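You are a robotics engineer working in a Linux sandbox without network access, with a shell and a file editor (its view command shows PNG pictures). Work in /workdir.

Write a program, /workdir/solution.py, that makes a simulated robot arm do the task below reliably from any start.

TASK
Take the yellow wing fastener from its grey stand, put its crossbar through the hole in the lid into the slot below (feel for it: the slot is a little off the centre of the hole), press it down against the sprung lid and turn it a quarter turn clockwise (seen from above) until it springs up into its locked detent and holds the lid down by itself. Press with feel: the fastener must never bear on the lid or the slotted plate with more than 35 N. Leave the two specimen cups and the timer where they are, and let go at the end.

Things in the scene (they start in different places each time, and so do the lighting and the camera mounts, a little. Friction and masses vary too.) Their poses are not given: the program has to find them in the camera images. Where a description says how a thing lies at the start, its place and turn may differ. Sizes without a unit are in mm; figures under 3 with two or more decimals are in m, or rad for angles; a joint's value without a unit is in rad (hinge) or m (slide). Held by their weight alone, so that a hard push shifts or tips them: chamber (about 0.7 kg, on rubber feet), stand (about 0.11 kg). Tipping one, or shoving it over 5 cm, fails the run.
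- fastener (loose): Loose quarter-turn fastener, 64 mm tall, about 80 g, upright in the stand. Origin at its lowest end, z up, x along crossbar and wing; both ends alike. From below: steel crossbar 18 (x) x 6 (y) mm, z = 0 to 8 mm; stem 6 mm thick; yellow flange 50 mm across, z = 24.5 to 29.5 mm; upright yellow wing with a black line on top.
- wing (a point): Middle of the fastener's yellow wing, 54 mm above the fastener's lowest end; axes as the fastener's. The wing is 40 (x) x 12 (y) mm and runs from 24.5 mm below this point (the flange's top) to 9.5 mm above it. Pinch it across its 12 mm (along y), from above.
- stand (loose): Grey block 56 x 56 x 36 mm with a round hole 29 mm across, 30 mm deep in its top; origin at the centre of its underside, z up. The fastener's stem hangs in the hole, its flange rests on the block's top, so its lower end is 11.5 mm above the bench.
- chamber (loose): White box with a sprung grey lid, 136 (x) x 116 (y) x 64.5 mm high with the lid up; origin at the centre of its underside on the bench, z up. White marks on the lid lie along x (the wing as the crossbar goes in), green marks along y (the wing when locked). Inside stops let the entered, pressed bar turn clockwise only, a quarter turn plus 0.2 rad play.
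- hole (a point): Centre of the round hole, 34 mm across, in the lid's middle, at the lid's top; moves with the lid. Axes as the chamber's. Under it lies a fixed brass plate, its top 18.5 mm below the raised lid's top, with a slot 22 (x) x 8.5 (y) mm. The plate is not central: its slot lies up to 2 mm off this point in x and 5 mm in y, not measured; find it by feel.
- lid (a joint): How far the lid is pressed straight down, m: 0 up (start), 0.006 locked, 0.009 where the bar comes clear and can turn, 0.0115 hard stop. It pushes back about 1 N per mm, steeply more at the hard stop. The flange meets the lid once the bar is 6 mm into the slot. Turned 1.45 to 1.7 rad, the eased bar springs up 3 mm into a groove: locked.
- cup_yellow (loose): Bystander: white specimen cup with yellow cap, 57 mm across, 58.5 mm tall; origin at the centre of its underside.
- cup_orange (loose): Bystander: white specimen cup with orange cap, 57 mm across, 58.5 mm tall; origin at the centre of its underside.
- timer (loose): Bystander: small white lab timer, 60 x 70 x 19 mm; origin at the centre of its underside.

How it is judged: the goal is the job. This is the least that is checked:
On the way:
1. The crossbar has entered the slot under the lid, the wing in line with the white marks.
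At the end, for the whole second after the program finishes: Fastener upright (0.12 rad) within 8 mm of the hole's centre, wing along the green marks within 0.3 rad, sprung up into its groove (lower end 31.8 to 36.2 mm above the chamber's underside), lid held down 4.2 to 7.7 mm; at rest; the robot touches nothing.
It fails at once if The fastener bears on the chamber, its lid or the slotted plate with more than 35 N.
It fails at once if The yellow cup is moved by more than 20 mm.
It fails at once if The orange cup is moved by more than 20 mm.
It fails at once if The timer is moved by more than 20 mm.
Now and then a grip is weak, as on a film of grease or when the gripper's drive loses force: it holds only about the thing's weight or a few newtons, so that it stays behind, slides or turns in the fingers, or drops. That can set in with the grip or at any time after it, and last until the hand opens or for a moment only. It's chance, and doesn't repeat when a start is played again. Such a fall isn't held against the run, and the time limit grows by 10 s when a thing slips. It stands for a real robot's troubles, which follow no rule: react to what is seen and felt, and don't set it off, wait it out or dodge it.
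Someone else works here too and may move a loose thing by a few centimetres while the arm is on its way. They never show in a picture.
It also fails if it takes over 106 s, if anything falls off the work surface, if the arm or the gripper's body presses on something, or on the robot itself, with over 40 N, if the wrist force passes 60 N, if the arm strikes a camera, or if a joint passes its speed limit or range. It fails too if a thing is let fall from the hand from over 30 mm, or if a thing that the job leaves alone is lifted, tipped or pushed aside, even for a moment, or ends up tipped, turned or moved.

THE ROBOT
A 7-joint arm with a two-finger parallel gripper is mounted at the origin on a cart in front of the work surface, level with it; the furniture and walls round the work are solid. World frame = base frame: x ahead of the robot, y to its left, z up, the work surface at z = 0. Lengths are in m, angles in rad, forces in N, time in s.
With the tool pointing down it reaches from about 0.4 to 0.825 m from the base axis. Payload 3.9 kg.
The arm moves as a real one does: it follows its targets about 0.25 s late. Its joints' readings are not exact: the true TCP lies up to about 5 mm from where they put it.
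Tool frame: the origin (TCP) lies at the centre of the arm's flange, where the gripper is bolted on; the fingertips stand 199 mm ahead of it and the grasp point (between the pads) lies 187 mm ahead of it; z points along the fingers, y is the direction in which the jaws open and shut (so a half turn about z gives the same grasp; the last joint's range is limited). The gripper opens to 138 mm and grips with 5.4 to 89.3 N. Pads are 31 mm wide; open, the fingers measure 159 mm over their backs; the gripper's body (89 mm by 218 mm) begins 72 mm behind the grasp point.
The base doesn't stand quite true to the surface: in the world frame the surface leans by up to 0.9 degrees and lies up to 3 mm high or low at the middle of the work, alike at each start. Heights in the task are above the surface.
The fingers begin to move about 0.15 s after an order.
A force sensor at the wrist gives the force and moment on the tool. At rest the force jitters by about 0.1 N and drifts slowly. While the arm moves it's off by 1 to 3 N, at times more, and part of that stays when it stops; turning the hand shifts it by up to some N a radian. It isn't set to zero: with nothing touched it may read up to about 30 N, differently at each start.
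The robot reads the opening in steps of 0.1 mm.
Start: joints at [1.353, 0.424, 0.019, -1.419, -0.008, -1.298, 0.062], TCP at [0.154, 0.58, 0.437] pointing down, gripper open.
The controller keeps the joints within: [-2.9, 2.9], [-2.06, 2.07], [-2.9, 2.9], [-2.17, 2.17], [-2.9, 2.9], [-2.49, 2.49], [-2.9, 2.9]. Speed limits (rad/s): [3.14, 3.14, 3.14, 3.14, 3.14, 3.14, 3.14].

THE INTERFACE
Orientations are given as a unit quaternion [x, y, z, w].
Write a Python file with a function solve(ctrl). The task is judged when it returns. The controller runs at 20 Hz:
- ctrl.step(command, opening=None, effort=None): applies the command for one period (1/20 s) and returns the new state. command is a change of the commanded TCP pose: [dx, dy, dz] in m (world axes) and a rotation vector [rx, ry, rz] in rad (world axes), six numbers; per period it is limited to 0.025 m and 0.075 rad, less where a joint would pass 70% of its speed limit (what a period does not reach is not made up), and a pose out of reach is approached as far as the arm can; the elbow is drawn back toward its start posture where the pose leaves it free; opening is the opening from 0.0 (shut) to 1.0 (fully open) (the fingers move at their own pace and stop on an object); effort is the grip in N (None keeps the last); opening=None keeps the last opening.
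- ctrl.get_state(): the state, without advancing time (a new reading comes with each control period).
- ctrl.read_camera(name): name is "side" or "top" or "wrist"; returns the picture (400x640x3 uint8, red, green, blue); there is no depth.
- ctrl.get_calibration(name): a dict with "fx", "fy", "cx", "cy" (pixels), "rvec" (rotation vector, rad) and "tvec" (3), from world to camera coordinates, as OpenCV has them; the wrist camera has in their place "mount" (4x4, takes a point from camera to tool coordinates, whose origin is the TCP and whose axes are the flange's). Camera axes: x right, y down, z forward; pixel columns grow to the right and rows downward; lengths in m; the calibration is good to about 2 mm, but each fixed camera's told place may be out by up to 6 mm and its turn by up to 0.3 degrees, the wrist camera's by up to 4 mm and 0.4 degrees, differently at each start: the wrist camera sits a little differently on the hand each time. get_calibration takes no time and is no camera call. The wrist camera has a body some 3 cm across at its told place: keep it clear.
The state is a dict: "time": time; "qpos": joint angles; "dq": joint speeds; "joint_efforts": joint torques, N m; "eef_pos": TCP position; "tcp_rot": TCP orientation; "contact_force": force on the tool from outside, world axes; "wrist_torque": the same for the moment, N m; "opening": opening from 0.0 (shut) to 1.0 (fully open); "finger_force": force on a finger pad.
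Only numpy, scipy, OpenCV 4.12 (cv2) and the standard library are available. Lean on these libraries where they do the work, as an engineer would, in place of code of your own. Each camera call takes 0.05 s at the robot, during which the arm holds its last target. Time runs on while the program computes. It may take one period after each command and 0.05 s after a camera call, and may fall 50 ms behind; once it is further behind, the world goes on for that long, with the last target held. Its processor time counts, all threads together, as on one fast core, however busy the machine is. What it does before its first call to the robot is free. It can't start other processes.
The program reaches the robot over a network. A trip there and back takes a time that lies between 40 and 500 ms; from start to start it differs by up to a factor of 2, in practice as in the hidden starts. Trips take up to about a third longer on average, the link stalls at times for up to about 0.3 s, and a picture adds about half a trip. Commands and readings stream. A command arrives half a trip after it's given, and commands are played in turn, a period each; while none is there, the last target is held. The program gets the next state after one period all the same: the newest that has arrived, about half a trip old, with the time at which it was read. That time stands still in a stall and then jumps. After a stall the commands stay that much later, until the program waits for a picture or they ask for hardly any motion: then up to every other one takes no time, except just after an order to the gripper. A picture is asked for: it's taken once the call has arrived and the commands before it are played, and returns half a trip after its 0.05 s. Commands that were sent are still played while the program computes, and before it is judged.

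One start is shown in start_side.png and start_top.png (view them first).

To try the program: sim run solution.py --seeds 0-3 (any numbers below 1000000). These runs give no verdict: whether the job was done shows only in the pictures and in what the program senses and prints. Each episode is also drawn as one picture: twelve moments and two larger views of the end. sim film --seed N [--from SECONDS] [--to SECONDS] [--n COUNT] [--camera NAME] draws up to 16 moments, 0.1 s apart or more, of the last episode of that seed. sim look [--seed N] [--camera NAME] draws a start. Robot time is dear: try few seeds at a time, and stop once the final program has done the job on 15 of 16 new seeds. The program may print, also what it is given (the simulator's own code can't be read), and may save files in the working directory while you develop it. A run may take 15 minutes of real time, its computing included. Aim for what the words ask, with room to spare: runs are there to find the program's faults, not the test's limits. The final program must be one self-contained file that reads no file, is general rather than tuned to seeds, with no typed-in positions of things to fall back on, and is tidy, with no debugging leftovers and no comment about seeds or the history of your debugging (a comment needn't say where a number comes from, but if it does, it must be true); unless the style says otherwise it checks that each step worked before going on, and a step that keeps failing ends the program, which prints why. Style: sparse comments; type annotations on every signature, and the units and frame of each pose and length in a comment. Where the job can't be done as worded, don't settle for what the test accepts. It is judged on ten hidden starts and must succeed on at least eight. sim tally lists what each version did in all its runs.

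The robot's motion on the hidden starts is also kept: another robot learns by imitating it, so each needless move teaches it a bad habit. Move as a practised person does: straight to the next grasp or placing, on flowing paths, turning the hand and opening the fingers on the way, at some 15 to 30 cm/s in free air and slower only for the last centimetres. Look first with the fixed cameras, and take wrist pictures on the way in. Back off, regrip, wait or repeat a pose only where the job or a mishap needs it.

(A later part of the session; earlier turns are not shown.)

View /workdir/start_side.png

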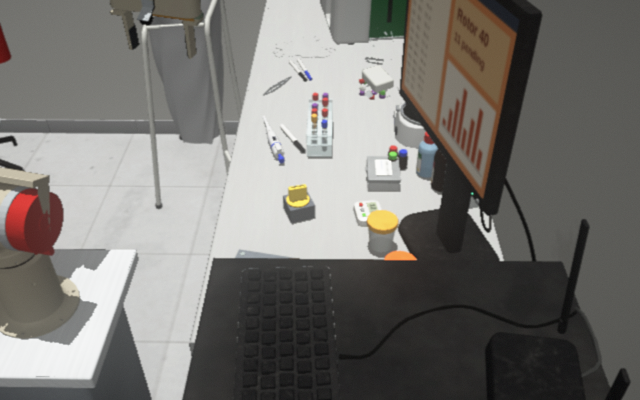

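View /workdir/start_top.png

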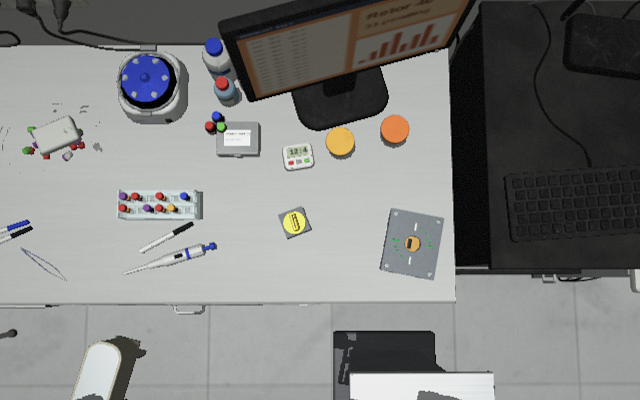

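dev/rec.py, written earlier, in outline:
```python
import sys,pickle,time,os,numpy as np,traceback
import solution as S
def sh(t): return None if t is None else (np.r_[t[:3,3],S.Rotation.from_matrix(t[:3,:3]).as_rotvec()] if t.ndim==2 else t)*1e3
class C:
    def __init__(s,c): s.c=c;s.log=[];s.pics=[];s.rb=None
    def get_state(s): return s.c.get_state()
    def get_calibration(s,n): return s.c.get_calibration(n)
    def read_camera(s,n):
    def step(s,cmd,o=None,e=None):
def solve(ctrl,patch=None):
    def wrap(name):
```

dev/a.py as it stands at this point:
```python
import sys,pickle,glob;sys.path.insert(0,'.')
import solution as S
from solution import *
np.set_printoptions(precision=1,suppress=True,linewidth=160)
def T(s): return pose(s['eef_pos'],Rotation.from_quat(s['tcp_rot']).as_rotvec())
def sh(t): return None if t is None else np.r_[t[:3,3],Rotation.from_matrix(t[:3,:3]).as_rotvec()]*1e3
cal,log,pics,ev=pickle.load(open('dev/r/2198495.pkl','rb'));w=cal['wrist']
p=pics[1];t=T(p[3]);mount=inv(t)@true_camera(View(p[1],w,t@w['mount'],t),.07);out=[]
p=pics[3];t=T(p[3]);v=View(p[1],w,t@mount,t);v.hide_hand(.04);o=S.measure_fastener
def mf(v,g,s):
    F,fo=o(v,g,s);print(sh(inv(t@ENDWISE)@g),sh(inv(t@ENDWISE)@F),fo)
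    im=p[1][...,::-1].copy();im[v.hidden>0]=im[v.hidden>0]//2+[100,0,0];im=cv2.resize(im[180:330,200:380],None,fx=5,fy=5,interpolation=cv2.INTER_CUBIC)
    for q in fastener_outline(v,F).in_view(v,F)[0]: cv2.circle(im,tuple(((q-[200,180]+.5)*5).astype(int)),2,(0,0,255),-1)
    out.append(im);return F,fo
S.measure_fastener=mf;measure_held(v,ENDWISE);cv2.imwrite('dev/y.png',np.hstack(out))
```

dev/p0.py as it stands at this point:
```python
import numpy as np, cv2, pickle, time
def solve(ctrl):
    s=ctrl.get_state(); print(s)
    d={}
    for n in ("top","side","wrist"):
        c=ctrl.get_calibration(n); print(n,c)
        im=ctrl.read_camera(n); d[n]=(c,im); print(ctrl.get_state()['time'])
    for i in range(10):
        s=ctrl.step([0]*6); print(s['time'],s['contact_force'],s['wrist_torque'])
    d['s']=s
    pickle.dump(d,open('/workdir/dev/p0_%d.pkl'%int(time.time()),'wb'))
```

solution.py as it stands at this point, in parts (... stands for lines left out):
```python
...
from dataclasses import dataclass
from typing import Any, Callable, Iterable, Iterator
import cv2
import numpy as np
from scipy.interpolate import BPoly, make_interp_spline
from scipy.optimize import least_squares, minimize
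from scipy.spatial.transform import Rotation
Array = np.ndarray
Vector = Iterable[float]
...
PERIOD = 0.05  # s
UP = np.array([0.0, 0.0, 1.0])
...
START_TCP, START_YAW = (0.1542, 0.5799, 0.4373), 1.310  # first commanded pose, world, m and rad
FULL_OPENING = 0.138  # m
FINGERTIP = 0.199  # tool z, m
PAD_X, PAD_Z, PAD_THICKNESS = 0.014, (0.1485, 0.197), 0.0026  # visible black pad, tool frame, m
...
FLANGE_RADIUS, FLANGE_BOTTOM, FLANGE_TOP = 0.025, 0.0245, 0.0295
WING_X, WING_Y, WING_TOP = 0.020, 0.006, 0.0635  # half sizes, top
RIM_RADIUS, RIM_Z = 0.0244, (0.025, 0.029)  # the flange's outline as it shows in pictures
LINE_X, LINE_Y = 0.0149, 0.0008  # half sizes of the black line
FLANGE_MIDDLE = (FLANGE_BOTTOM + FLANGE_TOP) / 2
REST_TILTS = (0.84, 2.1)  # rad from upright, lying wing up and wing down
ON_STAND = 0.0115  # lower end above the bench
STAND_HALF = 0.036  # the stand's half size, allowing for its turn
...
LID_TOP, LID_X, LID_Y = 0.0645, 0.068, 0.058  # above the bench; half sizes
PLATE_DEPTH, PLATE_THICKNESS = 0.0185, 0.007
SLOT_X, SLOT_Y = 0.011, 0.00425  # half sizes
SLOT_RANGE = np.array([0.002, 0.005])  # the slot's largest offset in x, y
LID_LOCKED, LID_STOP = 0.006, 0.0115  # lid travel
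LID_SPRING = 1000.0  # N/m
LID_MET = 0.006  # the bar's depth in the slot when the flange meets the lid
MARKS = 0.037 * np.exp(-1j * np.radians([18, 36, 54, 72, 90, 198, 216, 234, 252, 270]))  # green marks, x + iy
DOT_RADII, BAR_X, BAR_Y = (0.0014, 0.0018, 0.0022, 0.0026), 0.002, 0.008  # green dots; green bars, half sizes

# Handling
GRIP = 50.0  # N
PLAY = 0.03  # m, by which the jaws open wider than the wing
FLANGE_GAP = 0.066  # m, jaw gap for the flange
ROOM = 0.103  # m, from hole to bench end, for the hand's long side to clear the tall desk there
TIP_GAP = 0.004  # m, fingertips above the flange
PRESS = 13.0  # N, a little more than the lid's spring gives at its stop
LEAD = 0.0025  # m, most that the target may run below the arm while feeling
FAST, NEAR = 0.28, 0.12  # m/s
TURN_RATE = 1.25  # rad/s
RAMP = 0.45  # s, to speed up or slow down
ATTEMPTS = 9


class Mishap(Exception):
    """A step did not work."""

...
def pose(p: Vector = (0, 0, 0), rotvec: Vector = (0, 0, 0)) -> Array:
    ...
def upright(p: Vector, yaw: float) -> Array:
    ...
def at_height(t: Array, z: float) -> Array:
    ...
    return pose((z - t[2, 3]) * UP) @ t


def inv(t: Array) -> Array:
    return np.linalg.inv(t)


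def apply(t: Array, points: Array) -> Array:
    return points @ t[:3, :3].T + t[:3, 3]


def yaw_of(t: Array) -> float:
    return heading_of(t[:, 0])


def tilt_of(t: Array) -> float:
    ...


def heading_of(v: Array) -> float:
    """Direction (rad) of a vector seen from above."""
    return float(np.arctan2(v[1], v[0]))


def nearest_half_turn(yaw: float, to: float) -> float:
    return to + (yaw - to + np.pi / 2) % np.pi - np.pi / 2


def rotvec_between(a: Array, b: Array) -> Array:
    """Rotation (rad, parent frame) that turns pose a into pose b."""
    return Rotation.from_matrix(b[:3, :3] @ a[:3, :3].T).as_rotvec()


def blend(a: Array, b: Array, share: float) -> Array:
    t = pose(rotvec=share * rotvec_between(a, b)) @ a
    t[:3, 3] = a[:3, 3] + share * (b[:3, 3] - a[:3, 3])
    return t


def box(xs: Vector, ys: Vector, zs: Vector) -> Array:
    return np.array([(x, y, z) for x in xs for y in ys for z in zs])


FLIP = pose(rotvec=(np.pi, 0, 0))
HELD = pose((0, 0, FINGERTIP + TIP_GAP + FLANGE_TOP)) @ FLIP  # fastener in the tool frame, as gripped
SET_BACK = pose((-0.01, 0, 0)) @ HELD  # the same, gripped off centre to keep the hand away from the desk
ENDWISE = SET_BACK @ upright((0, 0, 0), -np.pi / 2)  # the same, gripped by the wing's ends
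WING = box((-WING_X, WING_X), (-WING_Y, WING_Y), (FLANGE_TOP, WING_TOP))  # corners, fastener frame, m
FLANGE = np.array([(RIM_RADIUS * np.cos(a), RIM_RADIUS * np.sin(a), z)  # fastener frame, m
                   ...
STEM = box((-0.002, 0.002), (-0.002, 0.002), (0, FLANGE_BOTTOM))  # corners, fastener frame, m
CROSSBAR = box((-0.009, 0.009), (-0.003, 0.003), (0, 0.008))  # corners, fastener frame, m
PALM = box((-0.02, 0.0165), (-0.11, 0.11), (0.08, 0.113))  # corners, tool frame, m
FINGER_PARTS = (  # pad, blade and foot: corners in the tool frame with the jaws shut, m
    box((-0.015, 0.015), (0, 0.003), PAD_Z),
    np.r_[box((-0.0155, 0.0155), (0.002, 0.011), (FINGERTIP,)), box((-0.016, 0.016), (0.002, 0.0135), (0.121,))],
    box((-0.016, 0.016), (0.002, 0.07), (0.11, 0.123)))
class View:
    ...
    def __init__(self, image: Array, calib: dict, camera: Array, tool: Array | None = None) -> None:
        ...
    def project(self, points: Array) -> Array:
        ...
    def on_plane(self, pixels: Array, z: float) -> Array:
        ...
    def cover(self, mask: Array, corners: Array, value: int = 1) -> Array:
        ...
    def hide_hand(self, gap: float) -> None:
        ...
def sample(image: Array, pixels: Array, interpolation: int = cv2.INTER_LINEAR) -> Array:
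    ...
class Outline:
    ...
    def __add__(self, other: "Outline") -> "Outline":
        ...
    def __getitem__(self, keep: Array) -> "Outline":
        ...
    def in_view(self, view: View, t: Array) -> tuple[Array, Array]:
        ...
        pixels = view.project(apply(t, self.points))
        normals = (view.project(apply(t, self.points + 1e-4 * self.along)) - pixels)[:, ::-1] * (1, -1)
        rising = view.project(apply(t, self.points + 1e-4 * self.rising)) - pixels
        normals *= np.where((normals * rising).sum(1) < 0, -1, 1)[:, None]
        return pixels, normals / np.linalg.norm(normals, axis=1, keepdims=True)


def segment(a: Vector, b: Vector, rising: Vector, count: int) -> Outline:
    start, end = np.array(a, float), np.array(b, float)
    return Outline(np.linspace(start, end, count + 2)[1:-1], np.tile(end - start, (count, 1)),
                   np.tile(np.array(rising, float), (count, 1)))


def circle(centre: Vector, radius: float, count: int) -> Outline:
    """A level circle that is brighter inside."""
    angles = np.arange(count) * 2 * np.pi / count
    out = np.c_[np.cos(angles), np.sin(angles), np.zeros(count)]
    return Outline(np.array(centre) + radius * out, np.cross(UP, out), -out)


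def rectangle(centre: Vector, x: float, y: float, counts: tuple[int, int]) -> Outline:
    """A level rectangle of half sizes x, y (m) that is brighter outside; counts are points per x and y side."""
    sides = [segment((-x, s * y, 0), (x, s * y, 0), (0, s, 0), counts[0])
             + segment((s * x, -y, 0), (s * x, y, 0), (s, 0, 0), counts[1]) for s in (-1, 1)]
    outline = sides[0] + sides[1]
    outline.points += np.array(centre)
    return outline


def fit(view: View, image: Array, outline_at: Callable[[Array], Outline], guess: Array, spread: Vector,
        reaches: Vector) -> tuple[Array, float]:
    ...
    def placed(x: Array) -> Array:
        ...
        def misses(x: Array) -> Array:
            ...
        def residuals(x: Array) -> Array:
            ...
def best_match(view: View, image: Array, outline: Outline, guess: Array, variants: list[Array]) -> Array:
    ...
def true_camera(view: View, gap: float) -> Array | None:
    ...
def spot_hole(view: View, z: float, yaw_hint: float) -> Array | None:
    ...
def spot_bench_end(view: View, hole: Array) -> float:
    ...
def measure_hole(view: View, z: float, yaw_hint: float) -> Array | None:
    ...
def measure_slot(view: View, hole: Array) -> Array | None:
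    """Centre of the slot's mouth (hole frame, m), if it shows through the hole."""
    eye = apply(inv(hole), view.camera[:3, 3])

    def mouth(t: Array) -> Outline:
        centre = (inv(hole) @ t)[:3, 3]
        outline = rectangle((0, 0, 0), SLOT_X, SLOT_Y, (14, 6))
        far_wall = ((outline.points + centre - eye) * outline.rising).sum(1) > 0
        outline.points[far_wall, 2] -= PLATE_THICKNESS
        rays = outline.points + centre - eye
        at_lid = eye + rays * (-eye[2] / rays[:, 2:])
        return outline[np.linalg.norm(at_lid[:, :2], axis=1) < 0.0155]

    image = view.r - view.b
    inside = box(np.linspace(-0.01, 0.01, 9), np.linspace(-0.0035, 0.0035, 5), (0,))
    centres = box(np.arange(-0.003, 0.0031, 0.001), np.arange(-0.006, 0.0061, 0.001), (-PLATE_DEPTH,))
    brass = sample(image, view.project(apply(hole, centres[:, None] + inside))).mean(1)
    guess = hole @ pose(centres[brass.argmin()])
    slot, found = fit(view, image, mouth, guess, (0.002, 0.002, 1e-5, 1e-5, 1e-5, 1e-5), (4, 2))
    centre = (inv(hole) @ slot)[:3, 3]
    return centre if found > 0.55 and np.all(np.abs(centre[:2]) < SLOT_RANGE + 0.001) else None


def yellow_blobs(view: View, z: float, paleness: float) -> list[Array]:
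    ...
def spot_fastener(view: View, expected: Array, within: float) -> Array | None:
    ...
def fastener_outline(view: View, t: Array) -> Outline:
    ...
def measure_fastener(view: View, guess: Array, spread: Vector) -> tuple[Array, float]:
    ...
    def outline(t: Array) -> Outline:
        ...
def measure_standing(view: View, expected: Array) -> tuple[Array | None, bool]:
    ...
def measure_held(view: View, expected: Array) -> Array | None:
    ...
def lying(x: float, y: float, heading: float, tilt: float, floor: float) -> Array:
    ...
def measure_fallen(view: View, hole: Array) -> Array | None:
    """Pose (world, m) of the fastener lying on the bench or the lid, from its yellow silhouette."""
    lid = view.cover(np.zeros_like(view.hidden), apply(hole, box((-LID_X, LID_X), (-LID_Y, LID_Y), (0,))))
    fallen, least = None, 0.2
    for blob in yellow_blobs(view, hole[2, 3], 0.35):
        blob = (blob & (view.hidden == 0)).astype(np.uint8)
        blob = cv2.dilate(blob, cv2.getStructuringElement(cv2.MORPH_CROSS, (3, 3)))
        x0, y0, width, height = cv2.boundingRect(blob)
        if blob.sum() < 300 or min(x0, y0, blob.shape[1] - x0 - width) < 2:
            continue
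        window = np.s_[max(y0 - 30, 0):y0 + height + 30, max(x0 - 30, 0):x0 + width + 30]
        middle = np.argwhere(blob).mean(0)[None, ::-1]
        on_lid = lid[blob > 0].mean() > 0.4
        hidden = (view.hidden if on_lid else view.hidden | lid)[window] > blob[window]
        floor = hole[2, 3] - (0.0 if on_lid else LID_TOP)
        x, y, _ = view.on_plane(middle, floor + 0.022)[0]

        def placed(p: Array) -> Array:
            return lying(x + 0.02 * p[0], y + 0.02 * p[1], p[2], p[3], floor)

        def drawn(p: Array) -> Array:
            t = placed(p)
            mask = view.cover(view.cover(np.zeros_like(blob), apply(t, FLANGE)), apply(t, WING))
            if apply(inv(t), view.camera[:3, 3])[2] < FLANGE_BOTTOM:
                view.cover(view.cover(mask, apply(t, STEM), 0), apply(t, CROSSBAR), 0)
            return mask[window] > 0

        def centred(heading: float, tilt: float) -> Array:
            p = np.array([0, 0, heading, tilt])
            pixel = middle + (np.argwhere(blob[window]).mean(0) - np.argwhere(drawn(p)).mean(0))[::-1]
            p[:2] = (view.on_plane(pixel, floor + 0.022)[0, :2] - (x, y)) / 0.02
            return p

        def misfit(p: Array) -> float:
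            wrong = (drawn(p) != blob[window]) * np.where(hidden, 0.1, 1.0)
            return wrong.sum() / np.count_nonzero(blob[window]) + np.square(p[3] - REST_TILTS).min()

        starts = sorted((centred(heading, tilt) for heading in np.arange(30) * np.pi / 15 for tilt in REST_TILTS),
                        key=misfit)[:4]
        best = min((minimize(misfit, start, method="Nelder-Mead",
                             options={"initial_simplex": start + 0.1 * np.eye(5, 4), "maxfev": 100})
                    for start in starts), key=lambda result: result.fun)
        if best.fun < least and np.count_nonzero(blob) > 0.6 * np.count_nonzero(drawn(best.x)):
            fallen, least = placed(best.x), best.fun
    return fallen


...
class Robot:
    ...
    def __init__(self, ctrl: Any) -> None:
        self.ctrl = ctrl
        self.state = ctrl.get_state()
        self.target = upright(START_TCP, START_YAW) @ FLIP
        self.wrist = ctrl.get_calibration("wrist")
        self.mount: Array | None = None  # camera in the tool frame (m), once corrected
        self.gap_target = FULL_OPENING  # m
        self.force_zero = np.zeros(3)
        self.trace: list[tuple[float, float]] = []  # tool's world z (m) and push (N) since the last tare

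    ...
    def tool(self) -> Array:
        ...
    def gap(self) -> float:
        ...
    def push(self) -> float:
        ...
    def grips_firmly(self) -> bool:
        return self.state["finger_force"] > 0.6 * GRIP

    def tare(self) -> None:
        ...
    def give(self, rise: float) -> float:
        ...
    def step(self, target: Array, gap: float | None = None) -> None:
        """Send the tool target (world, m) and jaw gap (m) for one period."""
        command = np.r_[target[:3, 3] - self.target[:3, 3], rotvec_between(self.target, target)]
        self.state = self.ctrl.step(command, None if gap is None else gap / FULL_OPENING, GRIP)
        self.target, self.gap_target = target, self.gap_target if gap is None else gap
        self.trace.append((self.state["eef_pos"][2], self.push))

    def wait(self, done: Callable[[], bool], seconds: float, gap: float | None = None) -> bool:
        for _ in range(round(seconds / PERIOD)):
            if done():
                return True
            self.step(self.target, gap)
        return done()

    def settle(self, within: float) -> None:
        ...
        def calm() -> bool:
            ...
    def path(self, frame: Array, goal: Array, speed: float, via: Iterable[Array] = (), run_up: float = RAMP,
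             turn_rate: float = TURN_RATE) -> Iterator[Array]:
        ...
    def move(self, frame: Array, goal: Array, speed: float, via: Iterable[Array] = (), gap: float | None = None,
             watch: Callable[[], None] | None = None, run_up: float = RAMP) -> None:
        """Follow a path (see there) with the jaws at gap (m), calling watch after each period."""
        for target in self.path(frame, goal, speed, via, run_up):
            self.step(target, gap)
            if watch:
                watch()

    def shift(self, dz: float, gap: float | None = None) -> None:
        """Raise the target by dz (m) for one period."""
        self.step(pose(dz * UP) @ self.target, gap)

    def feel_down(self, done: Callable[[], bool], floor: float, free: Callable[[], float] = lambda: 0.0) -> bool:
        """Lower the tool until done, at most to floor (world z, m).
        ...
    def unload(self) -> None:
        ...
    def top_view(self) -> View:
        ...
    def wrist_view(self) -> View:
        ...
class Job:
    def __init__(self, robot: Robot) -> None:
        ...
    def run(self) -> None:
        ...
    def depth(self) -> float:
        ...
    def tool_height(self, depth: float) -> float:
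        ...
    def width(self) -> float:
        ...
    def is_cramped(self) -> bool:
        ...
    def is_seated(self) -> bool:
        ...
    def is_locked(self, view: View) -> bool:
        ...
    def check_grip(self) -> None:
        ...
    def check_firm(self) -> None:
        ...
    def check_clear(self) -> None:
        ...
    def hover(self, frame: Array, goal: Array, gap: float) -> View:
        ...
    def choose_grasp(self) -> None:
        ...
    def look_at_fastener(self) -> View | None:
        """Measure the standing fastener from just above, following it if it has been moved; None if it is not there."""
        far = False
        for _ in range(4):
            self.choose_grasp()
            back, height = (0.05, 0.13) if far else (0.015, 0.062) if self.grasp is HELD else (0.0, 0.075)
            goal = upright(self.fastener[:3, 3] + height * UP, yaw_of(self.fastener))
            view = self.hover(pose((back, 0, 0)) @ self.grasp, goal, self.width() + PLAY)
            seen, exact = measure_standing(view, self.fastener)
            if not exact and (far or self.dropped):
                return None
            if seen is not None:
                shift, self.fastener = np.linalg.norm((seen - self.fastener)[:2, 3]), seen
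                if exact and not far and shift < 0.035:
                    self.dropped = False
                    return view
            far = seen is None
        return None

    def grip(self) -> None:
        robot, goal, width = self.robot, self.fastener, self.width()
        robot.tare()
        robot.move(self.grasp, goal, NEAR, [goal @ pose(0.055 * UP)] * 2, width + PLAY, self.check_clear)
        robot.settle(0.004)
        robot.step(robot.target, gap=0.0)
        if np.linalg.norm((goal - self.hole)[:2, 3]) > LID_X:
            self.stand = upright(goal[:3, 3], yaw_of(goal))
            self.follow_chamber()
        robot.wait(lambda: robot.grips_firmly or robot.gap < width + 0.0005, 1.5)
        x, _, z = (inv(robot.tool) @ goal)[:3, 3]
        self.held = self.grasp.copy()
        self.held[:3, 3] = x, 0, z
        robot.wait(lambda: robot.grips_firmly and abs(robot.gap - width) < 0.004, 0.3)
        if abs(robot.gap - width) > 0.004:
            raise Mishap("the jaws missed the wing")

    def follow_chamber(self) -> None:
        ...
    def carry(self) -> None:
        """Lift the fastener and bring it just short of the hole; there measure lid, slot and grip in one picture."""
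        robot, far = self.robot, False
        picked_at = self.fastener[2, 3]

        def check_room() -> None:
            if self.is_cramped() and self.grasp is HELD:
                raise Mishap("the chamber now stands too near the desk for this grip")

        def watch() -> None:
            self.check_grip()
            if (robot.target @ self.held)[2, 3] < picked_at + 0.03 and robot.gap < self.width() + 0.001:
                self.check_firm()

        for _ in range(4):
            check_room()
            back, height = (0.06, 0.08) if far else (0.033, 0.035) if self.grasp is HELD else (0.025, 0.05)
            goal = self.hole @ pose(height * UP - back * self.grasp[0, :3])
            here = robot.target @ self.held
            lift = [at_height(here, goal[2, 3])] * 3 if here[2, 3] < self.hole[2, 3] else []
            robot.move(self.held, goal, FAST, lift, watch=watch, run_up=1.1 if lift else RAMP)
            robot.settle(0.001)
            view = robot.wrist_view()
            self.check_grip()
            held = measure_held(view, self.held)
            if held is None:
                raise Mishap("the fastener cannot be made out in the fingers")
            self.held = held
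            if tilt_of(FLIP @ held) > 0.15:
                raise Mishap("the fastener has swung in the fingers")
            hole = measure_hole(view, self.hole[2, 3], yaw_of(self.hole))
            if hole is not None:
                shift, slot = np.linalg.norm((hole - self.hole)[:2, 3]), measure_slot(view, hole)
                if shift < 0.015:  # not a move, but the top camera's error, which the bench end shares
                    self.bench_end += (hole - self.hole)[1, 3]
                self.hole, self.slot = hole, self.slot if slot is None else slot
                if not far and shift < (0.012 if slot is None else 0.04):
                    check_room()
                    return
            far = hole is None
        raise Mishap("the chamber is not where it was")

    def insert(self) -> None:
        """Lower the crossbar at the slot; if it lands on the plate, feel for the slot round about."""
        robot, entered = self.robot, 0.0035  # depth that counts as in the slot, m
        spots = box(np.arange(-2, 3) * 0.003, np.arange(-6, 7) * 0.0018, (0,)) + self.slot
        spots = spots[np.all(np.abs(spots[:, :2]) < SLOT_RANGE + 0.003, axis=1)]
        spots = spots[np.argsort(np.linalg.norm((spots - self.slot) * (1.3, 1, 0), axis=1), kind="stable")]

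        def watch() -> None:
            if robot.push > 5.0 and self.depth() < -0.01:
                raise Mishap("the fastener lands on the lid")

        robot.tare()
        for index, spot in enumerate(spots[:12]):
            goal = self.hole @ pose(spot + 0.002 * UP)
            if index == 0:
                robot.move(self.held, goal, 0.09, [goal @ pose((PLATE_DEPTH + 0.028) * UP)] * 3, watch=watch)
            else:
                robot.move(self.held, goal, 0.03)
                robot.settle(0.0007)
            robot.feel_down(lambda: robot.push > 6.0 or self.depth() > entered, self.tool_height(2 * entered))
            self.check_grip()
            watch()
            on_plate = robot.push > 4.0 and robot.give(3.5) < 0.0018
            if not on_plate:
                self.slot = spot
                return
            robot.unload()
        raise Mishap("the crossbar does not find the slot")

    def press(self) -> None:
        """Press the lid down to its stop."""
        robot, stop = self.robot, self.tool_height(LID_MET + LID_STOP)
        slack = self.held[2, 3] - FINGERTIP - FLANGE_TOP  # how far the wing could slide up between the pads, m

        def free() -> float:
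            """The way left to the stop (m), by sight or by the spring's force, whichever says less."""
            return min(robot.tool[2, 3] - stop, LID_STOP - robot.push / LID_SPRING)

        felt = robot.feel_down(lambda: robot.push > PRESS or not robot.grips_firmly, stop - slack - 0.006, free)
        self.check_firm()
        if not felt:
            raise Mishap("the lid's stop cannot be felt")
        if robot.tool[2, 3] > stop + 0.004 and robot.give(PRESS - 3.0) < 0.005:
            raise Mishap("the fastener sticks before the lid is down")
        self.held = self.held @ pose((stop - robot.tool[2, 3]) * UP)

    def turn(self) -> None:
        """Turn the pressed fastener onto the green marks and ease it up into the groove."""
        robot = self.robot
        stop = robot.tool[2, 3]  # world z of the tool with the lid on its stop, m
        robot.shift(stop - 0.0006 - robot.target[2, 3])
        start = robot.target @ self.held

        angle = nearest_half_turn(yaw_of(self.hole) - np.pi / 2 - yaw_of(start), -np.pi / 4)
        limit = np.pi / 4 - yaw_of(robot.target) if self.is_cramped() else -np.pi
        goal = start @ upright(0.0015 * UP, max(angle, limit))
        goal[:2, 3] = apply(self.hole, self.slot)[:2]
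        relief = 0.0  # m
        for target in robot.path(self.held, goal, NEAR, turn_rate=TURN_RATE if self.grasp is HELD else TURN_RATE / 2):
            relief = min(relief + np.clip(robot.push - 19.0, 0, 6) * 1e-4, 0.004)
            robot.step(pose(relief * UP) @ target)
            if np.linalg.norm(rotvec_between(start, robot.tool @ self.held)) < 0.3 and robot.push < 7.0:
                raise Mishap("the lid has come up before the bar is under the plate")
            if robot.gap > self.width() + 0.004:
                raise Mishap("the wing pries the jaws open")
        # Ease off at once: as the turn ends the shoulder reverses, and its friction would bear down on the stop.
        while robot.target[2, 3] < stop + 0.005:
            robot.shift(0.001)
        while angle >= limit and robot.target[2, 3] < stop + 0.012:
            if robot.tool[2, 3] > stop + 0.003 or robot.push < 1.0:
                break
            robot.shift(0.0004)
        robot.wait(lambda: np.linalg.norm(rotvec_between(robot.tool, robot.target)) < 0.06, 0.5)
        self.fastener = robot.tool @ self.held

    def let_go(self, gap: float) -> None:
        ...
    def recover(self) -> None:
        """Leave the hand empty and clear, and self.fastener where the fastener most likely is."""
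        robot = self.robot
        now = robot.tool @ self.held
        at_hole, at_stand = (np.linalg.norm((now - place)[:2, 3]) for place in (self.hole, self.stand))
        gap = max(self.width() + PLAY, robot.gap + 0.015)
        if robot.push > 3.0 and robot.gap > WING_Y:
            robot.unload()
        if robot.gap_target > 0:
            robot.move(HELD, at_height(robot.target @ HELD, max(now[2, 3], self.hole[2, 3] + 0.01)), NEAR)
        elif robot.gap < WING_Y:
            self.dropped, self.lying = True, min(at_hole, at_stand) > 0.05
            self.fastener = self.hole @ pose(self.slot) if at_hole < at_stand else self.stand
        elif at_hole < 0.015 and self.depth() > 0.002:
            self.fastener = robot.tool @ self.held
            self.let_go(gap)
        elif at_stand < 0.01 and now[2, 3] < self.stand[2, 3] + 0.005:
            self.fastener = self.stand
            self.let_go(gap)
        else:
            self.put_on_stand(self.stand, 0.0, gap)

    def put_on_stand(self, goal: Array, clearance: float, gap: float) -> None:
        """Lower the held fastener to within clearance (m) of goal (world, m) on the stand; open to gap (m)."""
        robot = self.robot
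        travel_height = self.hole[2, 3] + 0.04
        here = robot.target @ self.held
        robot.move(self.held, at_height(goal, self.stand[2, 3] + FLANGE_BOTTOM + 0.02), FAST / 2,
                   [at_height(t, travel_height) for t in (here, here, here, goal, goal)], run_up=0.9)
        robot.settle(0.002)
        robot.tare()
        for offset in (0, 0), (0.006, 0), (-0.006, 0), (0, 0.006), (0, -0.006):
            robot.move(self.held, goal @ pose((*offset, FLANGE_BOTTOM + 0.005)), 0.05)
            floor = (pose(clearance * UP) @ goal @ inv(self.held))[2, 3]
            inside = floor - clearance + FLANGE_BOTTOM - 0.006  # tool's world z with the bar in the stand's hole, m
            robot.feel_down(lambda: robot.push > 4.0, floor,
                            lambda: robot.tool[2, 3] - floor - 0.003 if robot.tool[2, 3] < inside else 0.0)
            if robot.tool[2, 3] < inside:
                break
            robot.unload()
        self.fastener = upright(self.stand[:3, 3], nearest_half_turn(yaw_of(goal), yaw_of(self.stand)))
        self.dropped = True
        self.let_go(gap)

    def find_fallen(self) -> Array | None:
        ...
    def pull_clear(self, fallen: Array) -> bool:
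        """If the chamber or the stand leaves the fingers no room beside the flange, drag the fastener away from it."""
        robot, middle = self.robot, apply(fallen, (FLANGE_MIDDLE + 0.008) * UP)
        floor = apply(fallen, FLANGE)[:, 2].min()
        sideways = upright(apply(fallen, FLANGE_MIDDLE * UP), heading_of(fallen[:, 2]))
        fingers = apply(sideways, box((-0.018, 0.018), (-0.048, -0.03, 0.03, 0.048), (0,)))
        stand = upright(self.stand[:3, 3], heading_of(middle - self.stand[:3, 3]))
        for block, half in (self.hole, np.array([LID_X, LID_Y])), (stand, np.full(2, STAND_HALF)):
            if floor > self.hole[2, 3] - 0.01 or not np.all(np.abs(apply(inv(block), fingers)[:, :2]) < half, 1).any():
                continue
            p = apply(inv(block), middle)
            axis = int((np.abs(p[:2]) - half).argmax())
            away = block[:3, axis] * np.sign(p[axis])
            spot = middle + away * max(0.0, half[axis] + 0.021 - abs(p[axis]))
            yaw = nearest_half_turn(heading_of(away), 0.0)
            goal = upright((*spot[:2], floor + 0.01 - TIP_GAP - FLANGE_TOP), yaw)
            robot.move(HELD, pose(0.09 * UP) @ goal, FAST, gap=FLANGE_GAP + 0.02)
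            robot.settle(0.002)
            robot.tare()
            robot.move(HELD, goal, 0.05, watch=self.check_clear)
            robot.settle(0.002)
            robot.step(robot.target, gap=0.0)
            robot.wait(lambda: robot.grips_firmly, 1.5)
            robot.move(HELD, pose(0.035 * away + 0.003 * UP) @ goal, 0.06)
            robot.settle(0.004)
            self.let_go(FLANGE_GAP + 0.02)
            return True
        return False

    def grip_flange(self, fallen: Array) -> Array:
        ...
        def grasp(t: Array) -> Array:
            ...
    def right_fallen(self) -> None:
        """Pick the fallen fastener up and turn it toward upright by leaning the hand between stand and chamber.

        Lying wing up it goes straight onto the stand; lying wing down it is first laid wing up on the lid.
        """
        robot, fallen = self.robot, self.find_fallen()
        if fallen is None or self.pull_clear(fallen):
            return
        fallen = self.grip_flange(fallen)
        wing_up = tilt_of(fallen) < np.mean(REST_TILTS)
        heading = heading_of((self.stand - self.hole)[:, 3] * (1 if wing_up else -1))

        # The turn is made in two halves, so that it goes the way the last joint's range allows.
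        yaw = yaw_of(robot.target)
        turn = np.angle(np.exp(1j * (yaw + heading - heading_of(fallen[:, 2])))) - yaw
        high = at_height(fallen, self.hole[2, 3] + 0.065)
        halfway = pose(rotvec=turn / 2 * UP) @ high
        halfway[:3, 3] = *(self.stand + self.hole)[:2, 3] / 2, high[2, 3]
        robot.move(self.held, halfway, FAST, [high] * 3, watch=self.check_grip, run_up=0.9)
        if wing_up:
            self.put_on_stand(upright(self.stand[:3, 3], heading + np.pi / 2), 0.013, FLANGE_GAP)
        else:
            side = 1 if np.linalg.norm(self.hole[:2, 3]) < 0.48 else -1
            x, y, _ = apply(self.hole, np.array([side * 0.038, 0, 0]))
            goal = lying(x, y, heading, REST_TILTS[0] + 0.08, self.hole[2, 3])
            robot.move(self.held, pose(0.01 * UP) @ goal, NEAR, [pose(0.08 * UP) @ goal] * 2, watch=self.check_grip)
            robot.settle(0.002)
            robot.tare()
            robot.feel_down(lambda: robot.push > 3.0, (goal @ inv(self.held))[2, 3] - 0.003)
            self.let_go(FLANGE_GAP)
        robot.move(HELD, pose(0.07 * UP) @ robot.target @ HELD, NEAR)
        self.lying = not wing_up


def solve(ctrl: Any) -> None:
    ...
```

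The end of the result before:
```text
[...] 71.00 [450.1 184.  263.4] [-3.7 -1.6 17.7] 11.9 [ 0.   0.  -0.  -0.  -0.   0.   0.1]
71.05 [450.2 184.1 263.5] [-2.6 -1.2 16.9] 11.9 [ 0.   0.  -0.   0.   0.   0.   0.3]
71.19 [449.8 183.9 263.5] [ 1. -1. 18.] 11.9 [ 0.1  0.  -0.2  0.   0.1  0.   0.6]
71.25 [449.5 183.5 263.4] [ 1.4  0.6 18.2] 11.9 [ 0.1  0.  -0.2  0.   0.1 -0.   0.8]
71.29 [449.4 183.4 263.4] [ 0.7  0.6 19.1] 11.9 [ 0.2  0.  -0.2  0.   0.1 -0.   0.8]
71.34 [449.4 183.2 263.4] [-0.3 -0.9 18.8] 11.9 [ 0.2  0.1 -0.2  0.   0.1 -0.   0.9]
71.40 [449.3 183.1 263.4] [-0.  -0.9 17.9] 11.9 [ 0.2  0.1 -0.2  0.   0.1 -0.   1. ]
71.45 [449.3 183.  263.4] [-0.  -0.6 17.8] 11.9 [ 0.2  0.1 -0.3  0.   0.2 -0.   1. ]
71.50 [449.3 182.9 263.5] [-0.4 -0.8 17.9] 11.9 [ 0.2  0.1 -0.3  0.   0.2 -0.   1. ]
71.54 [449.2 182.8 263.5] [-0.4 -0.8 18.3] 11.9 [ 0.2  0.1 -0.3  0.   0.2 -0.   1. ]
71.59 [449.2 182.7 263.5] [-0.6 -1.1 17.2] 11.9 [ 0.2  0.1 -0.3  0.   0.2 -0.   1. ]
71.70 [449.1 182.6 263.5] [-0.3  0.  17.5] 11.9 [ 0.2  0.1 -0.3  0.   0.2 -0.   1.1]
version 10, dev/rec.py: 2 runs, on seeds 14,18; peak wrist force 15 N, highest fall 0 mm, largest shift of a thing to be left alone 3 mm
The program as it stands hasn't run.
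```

```bash
cd /workdir && cat dev/ed.py && python3 - <<'E'
s=open('solution.py').read()
def rep(a,b,n=1):
    global s
    assert s.count(a)==n,(a,s.count(a));s=s.replace(a,b)
rep("GRIP = 50.0  # N\n","GRIP, LIGHT_GRIP = 50.0, 12.0  # N\n")
rep("        self.gap_target = FULL_OPENING  # m\n","        self.gap_target = FULL_OPENING  # m\n        self.effort = GRIP  # N\n")
rep('> 0.6 * GRIP','> 0.6 * self.effort')
rep('gap / FULL_OPENING, GRIP)','gap / FULL_OPENING, self.effort)')
rep('''    def wait(self, done''','''    def close(self, effort: float = GRIP) -> None:
        """Order the jaws shut with this grip (N)."""
        self.effort = effort
        self.step(self.target, gap=0.0)

    def wait(self, done''')
rep('''            robot.step(robot.target, gap=0.0)
            robot.wait(lambda: robot.grips_firmly, 1.5)
            robot.move(HELD, pose(0.035''','''            robot.close(LIGHT_GRIP)
            robot.wait(lambda: robot.grips_firmly, 1.5)
            robot.move(HELD, pose(0.035''')
rep("robot.step(robot.target, gap=0.0)","robot.close()",2)
open('solution.py','w').write(s)
E
cat > dev/inj.py <<'E'
import sys;sys.path.insert(0,'/workdir/dev')
import rec,numpy as np
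def patch(S,c):
    k={'weak':0};st=c.step
    def step(cmd,o=None,e=None):
        if o is not None and o==0 and k['weak']==0: k['weak']=1;k['n']=0
        if k['weak']==1:
            k['n']+=1
            if o: k['weak']=2
            elif k['n']>12: e=5.4
        return st(cmd,o,e)
    c.step=step
    ms=rec.ORIG.setdefault('ms',S.measure_slot)
    def m(v,h):
        r=ms(v,h);print('  true slot',None if r is None else r*1e3)
        return r if r is None else r+np.array([0,-np.sign(r[1])*.0035,0])
    S.measure_slot=m
def solve(ctrl): rec.solve(ctrl,patch)
E
sim run dev/inj.py --seeds 19 | cut -c1-200
```

```text
class Ed:
    def __init__(s): s.s=open('/workdir/solution.py').read()
    def rep(s,a,b):
        assert s.s.count(a)==1,(s.s.count(a),a)
        s.s=s.s.replace(a,b)
    def cut(s,a,b,new):
        i=s.s.index(a);j=s.s.index(b,i);s.s=s.s[:i]+new+s.s[j:]
    def save(s): open('/workdir/solution.py','w').write(s.s)
seed 19: ran (28.16 s)
  peaks (forces smoothed over 0.04 s; joint_speed as a share of its limit): {'wrist_N': 17.57, 'joint_speed': 0.34}
  printed:
     look_at_fastener 0.3-3.2 [532.1 291.6  14.8  -1.7   6.7 415.7] was [534.2 295.4 418.9] mount [-0.2  2.2  0.8  2.6  0.5  2.7]
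     grip 3.2-4.9 held [-0.2 -0.   0.1  0.   0.   0. ] room 131 hole [ 498.7   57.9   64.5 -304.3] slot [0. 0.]
     carry 4.9-5.4 held [-0.2 -0.   0.1  0.   0.   0. ] room 131 hole [ 498.7   57.9   64.5    0.     0.  -304.3] slot [0. 0.]
    Mishap at 5.4 s: the grip is weak.
     recover 5.4-5.8 
     look_at_fastener 5.8-6.8 [526.5 289.   14.3  -0.1   8.2 387.8] was [532.1 291.6 415.7] mount [-0.2  2.2  0.8  2.6  0.5  2.7]
     grip 6.8-8.6 held [-0.5  0.  -0.2  0.   0.   0. ] room 131 hole [ 498.7   57.9   64.5 -304.3] slot [0. 0.]
      true slot [ -0.8   4.6 -18.5]
     carry 8.6-11.1 held [-0.2  0.3 -0.9  2.2 -0.5 -1.5] room 131 hole [ 495.6   54.3   70.    -2.2    1.1 -311.2] slot [-0.8  1.1]
     insert 11.1-20.1 
     press 20.1-22.5 depth 17.5 push 13.5
     turn 22.5-25.0 depth 14.5 push 8.8
     look_at_fastener 25.5-26.8 [  495.6    56.9    39.2    -7.     -6.8 -1887.8] was [526.5 289.  387.8] mount [-0.2  2.2  0.8  2.6  0.5  2.7]
    The lid is held down 6.0 mm, the wing is -0.01 rad off the green marks.
    The fastener is locked.
     log /workdir/dev/r/2210896.pkl
seed 19 drawn, picture: /workdir/pics/film_34_19.png
1 run
```

```bash
cd /workdir && python3 - <<'E'
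import sys;sys.path.insert(0,'dev')
from ed import Ed
e=Ed()
e.rep('''def apply(t: Array, points: Array) -> Array:
''','''def apply(t: Array, points: Array) -> Array:
    """Points (m) from the frame of pose t into its parent frame."""
''')
e.rep('''def nearest_half_turn(yaw: float, to: float) -> float:
''','''def nearest_half_turn(yaw: float, to: float) -> float:
    """yaw (rad) plus the half turns that bring it nearest to the other angle."""
''')
e.rep('''def blend(a: Array, b: Array, share: float) -> Array:
''','''def blend(a: Array, b: Array, share: float) -> Array:
    """The pose that lies this share of the way from a to b (world, m)."""
''')
e.rep('''def box(xs: Vector, ys: Vector, zs: Vector) -> Array:
''','''def box(xs: Vector, ys: Vector, zs: Vector) -> Array:
    """All combinations of the coordinates, as points in their unit and frame."""
''')
e.rep('''count: int) -> Outline:
    start, end''','''count: int) -> Outline:
    """A straight edge from a to b (the thing's frame, m)."""
    start, end''')
e.rep('"""A level circle that is brighter inside."""','"""A level circle (the thing\'s frame, m) that is brighter inside."""')
e.rep('"""A level rectangle of half sizes x, y (m) that is brighter outside; counts are points per x and y side."""','"""A level rectangle of half sizes x, y (the thing\'s frame, m), brighter outside; counts are points per side."""')
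e.rep('''    def wait(self, done: Callable[[], bool], seconds: float, gap: float | None = None) -> bool:
''','''    def wait(self, done: Callable[[], bool], seconds: float) -> bool:
''')
e.rep("self.step(self.target, gap)\n        return done()","self.step(self.target)\n        return done()")
e.rep("def shift(self, dz: float, gap: float | None = None)","def shift(self, dz: float)")
e.rep("self.step(pose(dz * UP) @ self.target, gap)","self.step(pose(dz * UP) @ self.target)")
e.rep('"""Raise the target by dz (m) for one period."""','"""Raise the target by dz (world, m) and hold it for one period."""')
e.rep('"""Centre of the slot\'s mouth (hole frame, m), if it shows through the hole."""','"""Centre of the slot\'s mouth (hole frame, m), if it shows through the hole (world pose, m)."""')
e.rep('"""Pose (world, m) of the fastener lying on the bench or the lid, from its yellow silhouette."""','"""Pose of the fastener lying on the bench or beside the hole (both world, m), from its yellow silhouette."""')
e.rep('"""If the chamber or the stand leaves the fingers no room beside the flange, drag the fastener away from it."""','"""Drag the fallen fastener (world, m) away from chamber or stand if the fingers have no room beside it."""')
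e.rep('''    def grip(self) -> None:
        robot, goal, width = self.robot, self.fastener, self.width()
''','''    def grip(self) -> None:
        """Come down on the wing and pinch it."""
        robot, goal, width = self.robot, self.fastener, self.width()  # goal: world, m
''')
e.rep("        picked_at = self.fastener[2, 3]\n","        picked_at = self.fastener[2, 3]  # world z, m\n")
e.rep("else (0.0, 0.075)\n","else (0.0, 0.075)  # m\n")
e.rep("else (0.025, 0.05)\n","else (0.025, 0.05)  # m\n")
e.rep("np.arange(-6, 7) * 0.0018, (0,)) + self.slot\n","np.arange(-6, 7) * 0.0018, (0,)) + self.slot  # hole frame, m\n")
e.rep("self.tool_height(LID_MET + LID_STOP)\n","self.tool_height(LID_MET + LID_STOP)  # the tool's world z at the stop, m\n")
e.rep("        start = robot.target @ self.held\n\n","        start = robot.target @ self.held  # world, m\n")
e.rep("        now = robot.tool @ self.held\n","        now = robot.tool @ self.held  # world, m\n")
e.rep("        travel_height = self.hole[2, 3] + 0.04\n","        travel_height = self.hole[2, 3] + 0.04  # world z, m\n")
e.rep("        floor = apply(fallen, FLANGE)[:, 2].min()\n","        floor = apply(fallen, FLANGE)[:, 2].min()  # world z, m\n")
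e.rep("        high = at_height(fallen, self.hole[2, 3] + 0.065)\n","        high = at_height(fallen, self.hole[2, 3] + 0.065)  # world, m\n")
e.rep("RAMP = 0.45","RAMP = 0.45")
e.save()
E
grep -n "wait(.*gap\b.*)\s*$" solution.py | head; python3 - <<'E'
import ast,re
s=open('/workdir/solution.py').read();t=ast.parse(s)
for n in ast.walk(t):
    if isinstance(n,ast.FunctionDef):
        if n.returns is None or any(a.annotation is None and a.arg!='self' for a in n.args.args): print('ann',n.name)
    if isinstance(n,ast.Call) and isinstance(n.func,ast.Attribute) and n.func.attr in('wait','shift'):
        if len(n.args)+len(n.keywords)!={'wait':2,'shift':1}[n.func.attr]: print('call',n.lineno)
names=[x.id for n in t.body if isinstance(n,ast.Assign) for x in ast.walk(n.targets[0]) if isinstance(x,ast.Name)]+[n.name for n in ast.walk(t) if isinstance(n,(ast.FunctionDef,ast.ClassDef))]+[a.name for n in t.body if isinstance(n,ast.ImportFrom) for a in n.names]
print([n for n in names if len(re.findall(r'\b%s\b'%n,s))<2])
print([i+1 for i,l in enumerate(s.split('\n')) if len(l)>120])
E
sim run solution.py --seeds 100-103
```

```text
803:        robot.wait(lambda: robot.grips_firmly or robot.gap < width + 0.0005, 1.5)
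807:        robot.wait(lambda: robot.grips_firmly and abs(robot.gap - width) < 0.004, 0.3)
['solve', '__add__', '__getitem__']
[]
seed 100: ran (26.74 s, 0.08 s of it while the program computed)
  peaks (forces smoothed over 0.04 s; joint_speed as a share of its limit): {'wrist_N': 16.56, 'joint_speed': 0.37}
  printed:
    The lid is held down 7.9 mm, the wing is +1.11 rad off the green marks.
    The lid is held down 6.0 mm, the wing is +0.01 rad off the green marks.
    The fastener is locked.
seed 101: ran (19.35 s)
  peaks (forces smoothed over 0.04 s; joint_speed as a share of its limit): {'wrist_N': 17.02, 'joint_speed': 0.35}
  printed:
    The lid is held down 5.9 mm, the wing is +0.00 rad off the green marks.
    The fastener is locked.
seed 102: ran (23.62 s, 0.1 s of it while the program computed)
  peaks (forces smoothed over 0.04 s; joint_speed as a share of its limit): {'wrist_N': 17.66, 'joint_speed': 0.34}; upsets: ['chamber was moved 26 mm at 9.9 s']
  printed:
    Mishap at 5.0 s: the grip is weak.
    The lid is held down 6.1 mm, the wing is +0.01 rad off the green marks.
    The fastener is locked.
seed 103: ran (45.6 s, 0.09 s of it while the program computed)
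  peaks (forces smoothed over 0.04 s; joint_speed as a share of its limit): {'wrist_N': 17.13, 'joint_speed': 0.38}; upsets: ['chamber was moved 18 mm at 6.8 s']
  printed:
    Mishap at 8.4 s: the chamber now stands too near the desk for this grip.
    The lid is held down 8.6 mm, the wing is +0.45 rad off the green marks.
    The lid is held down 6.2 mm, the wing is +0.00 rad off the green marks.
    The fastener is locked.
seed 100 drawn, picture: /workdir/pics/film_38_100.png
seed 101 drawn, picture: /workdir/pics/film_38_101.png
seed 102 drawn, picture: /workdir/pics/film_38_102.png
seed 103 drawn, picture: /workdir/pics/film_38_103.png
4 run
```

View /workdir/pics/film_38_103.png

View /workdir/pics/film_38_100.png

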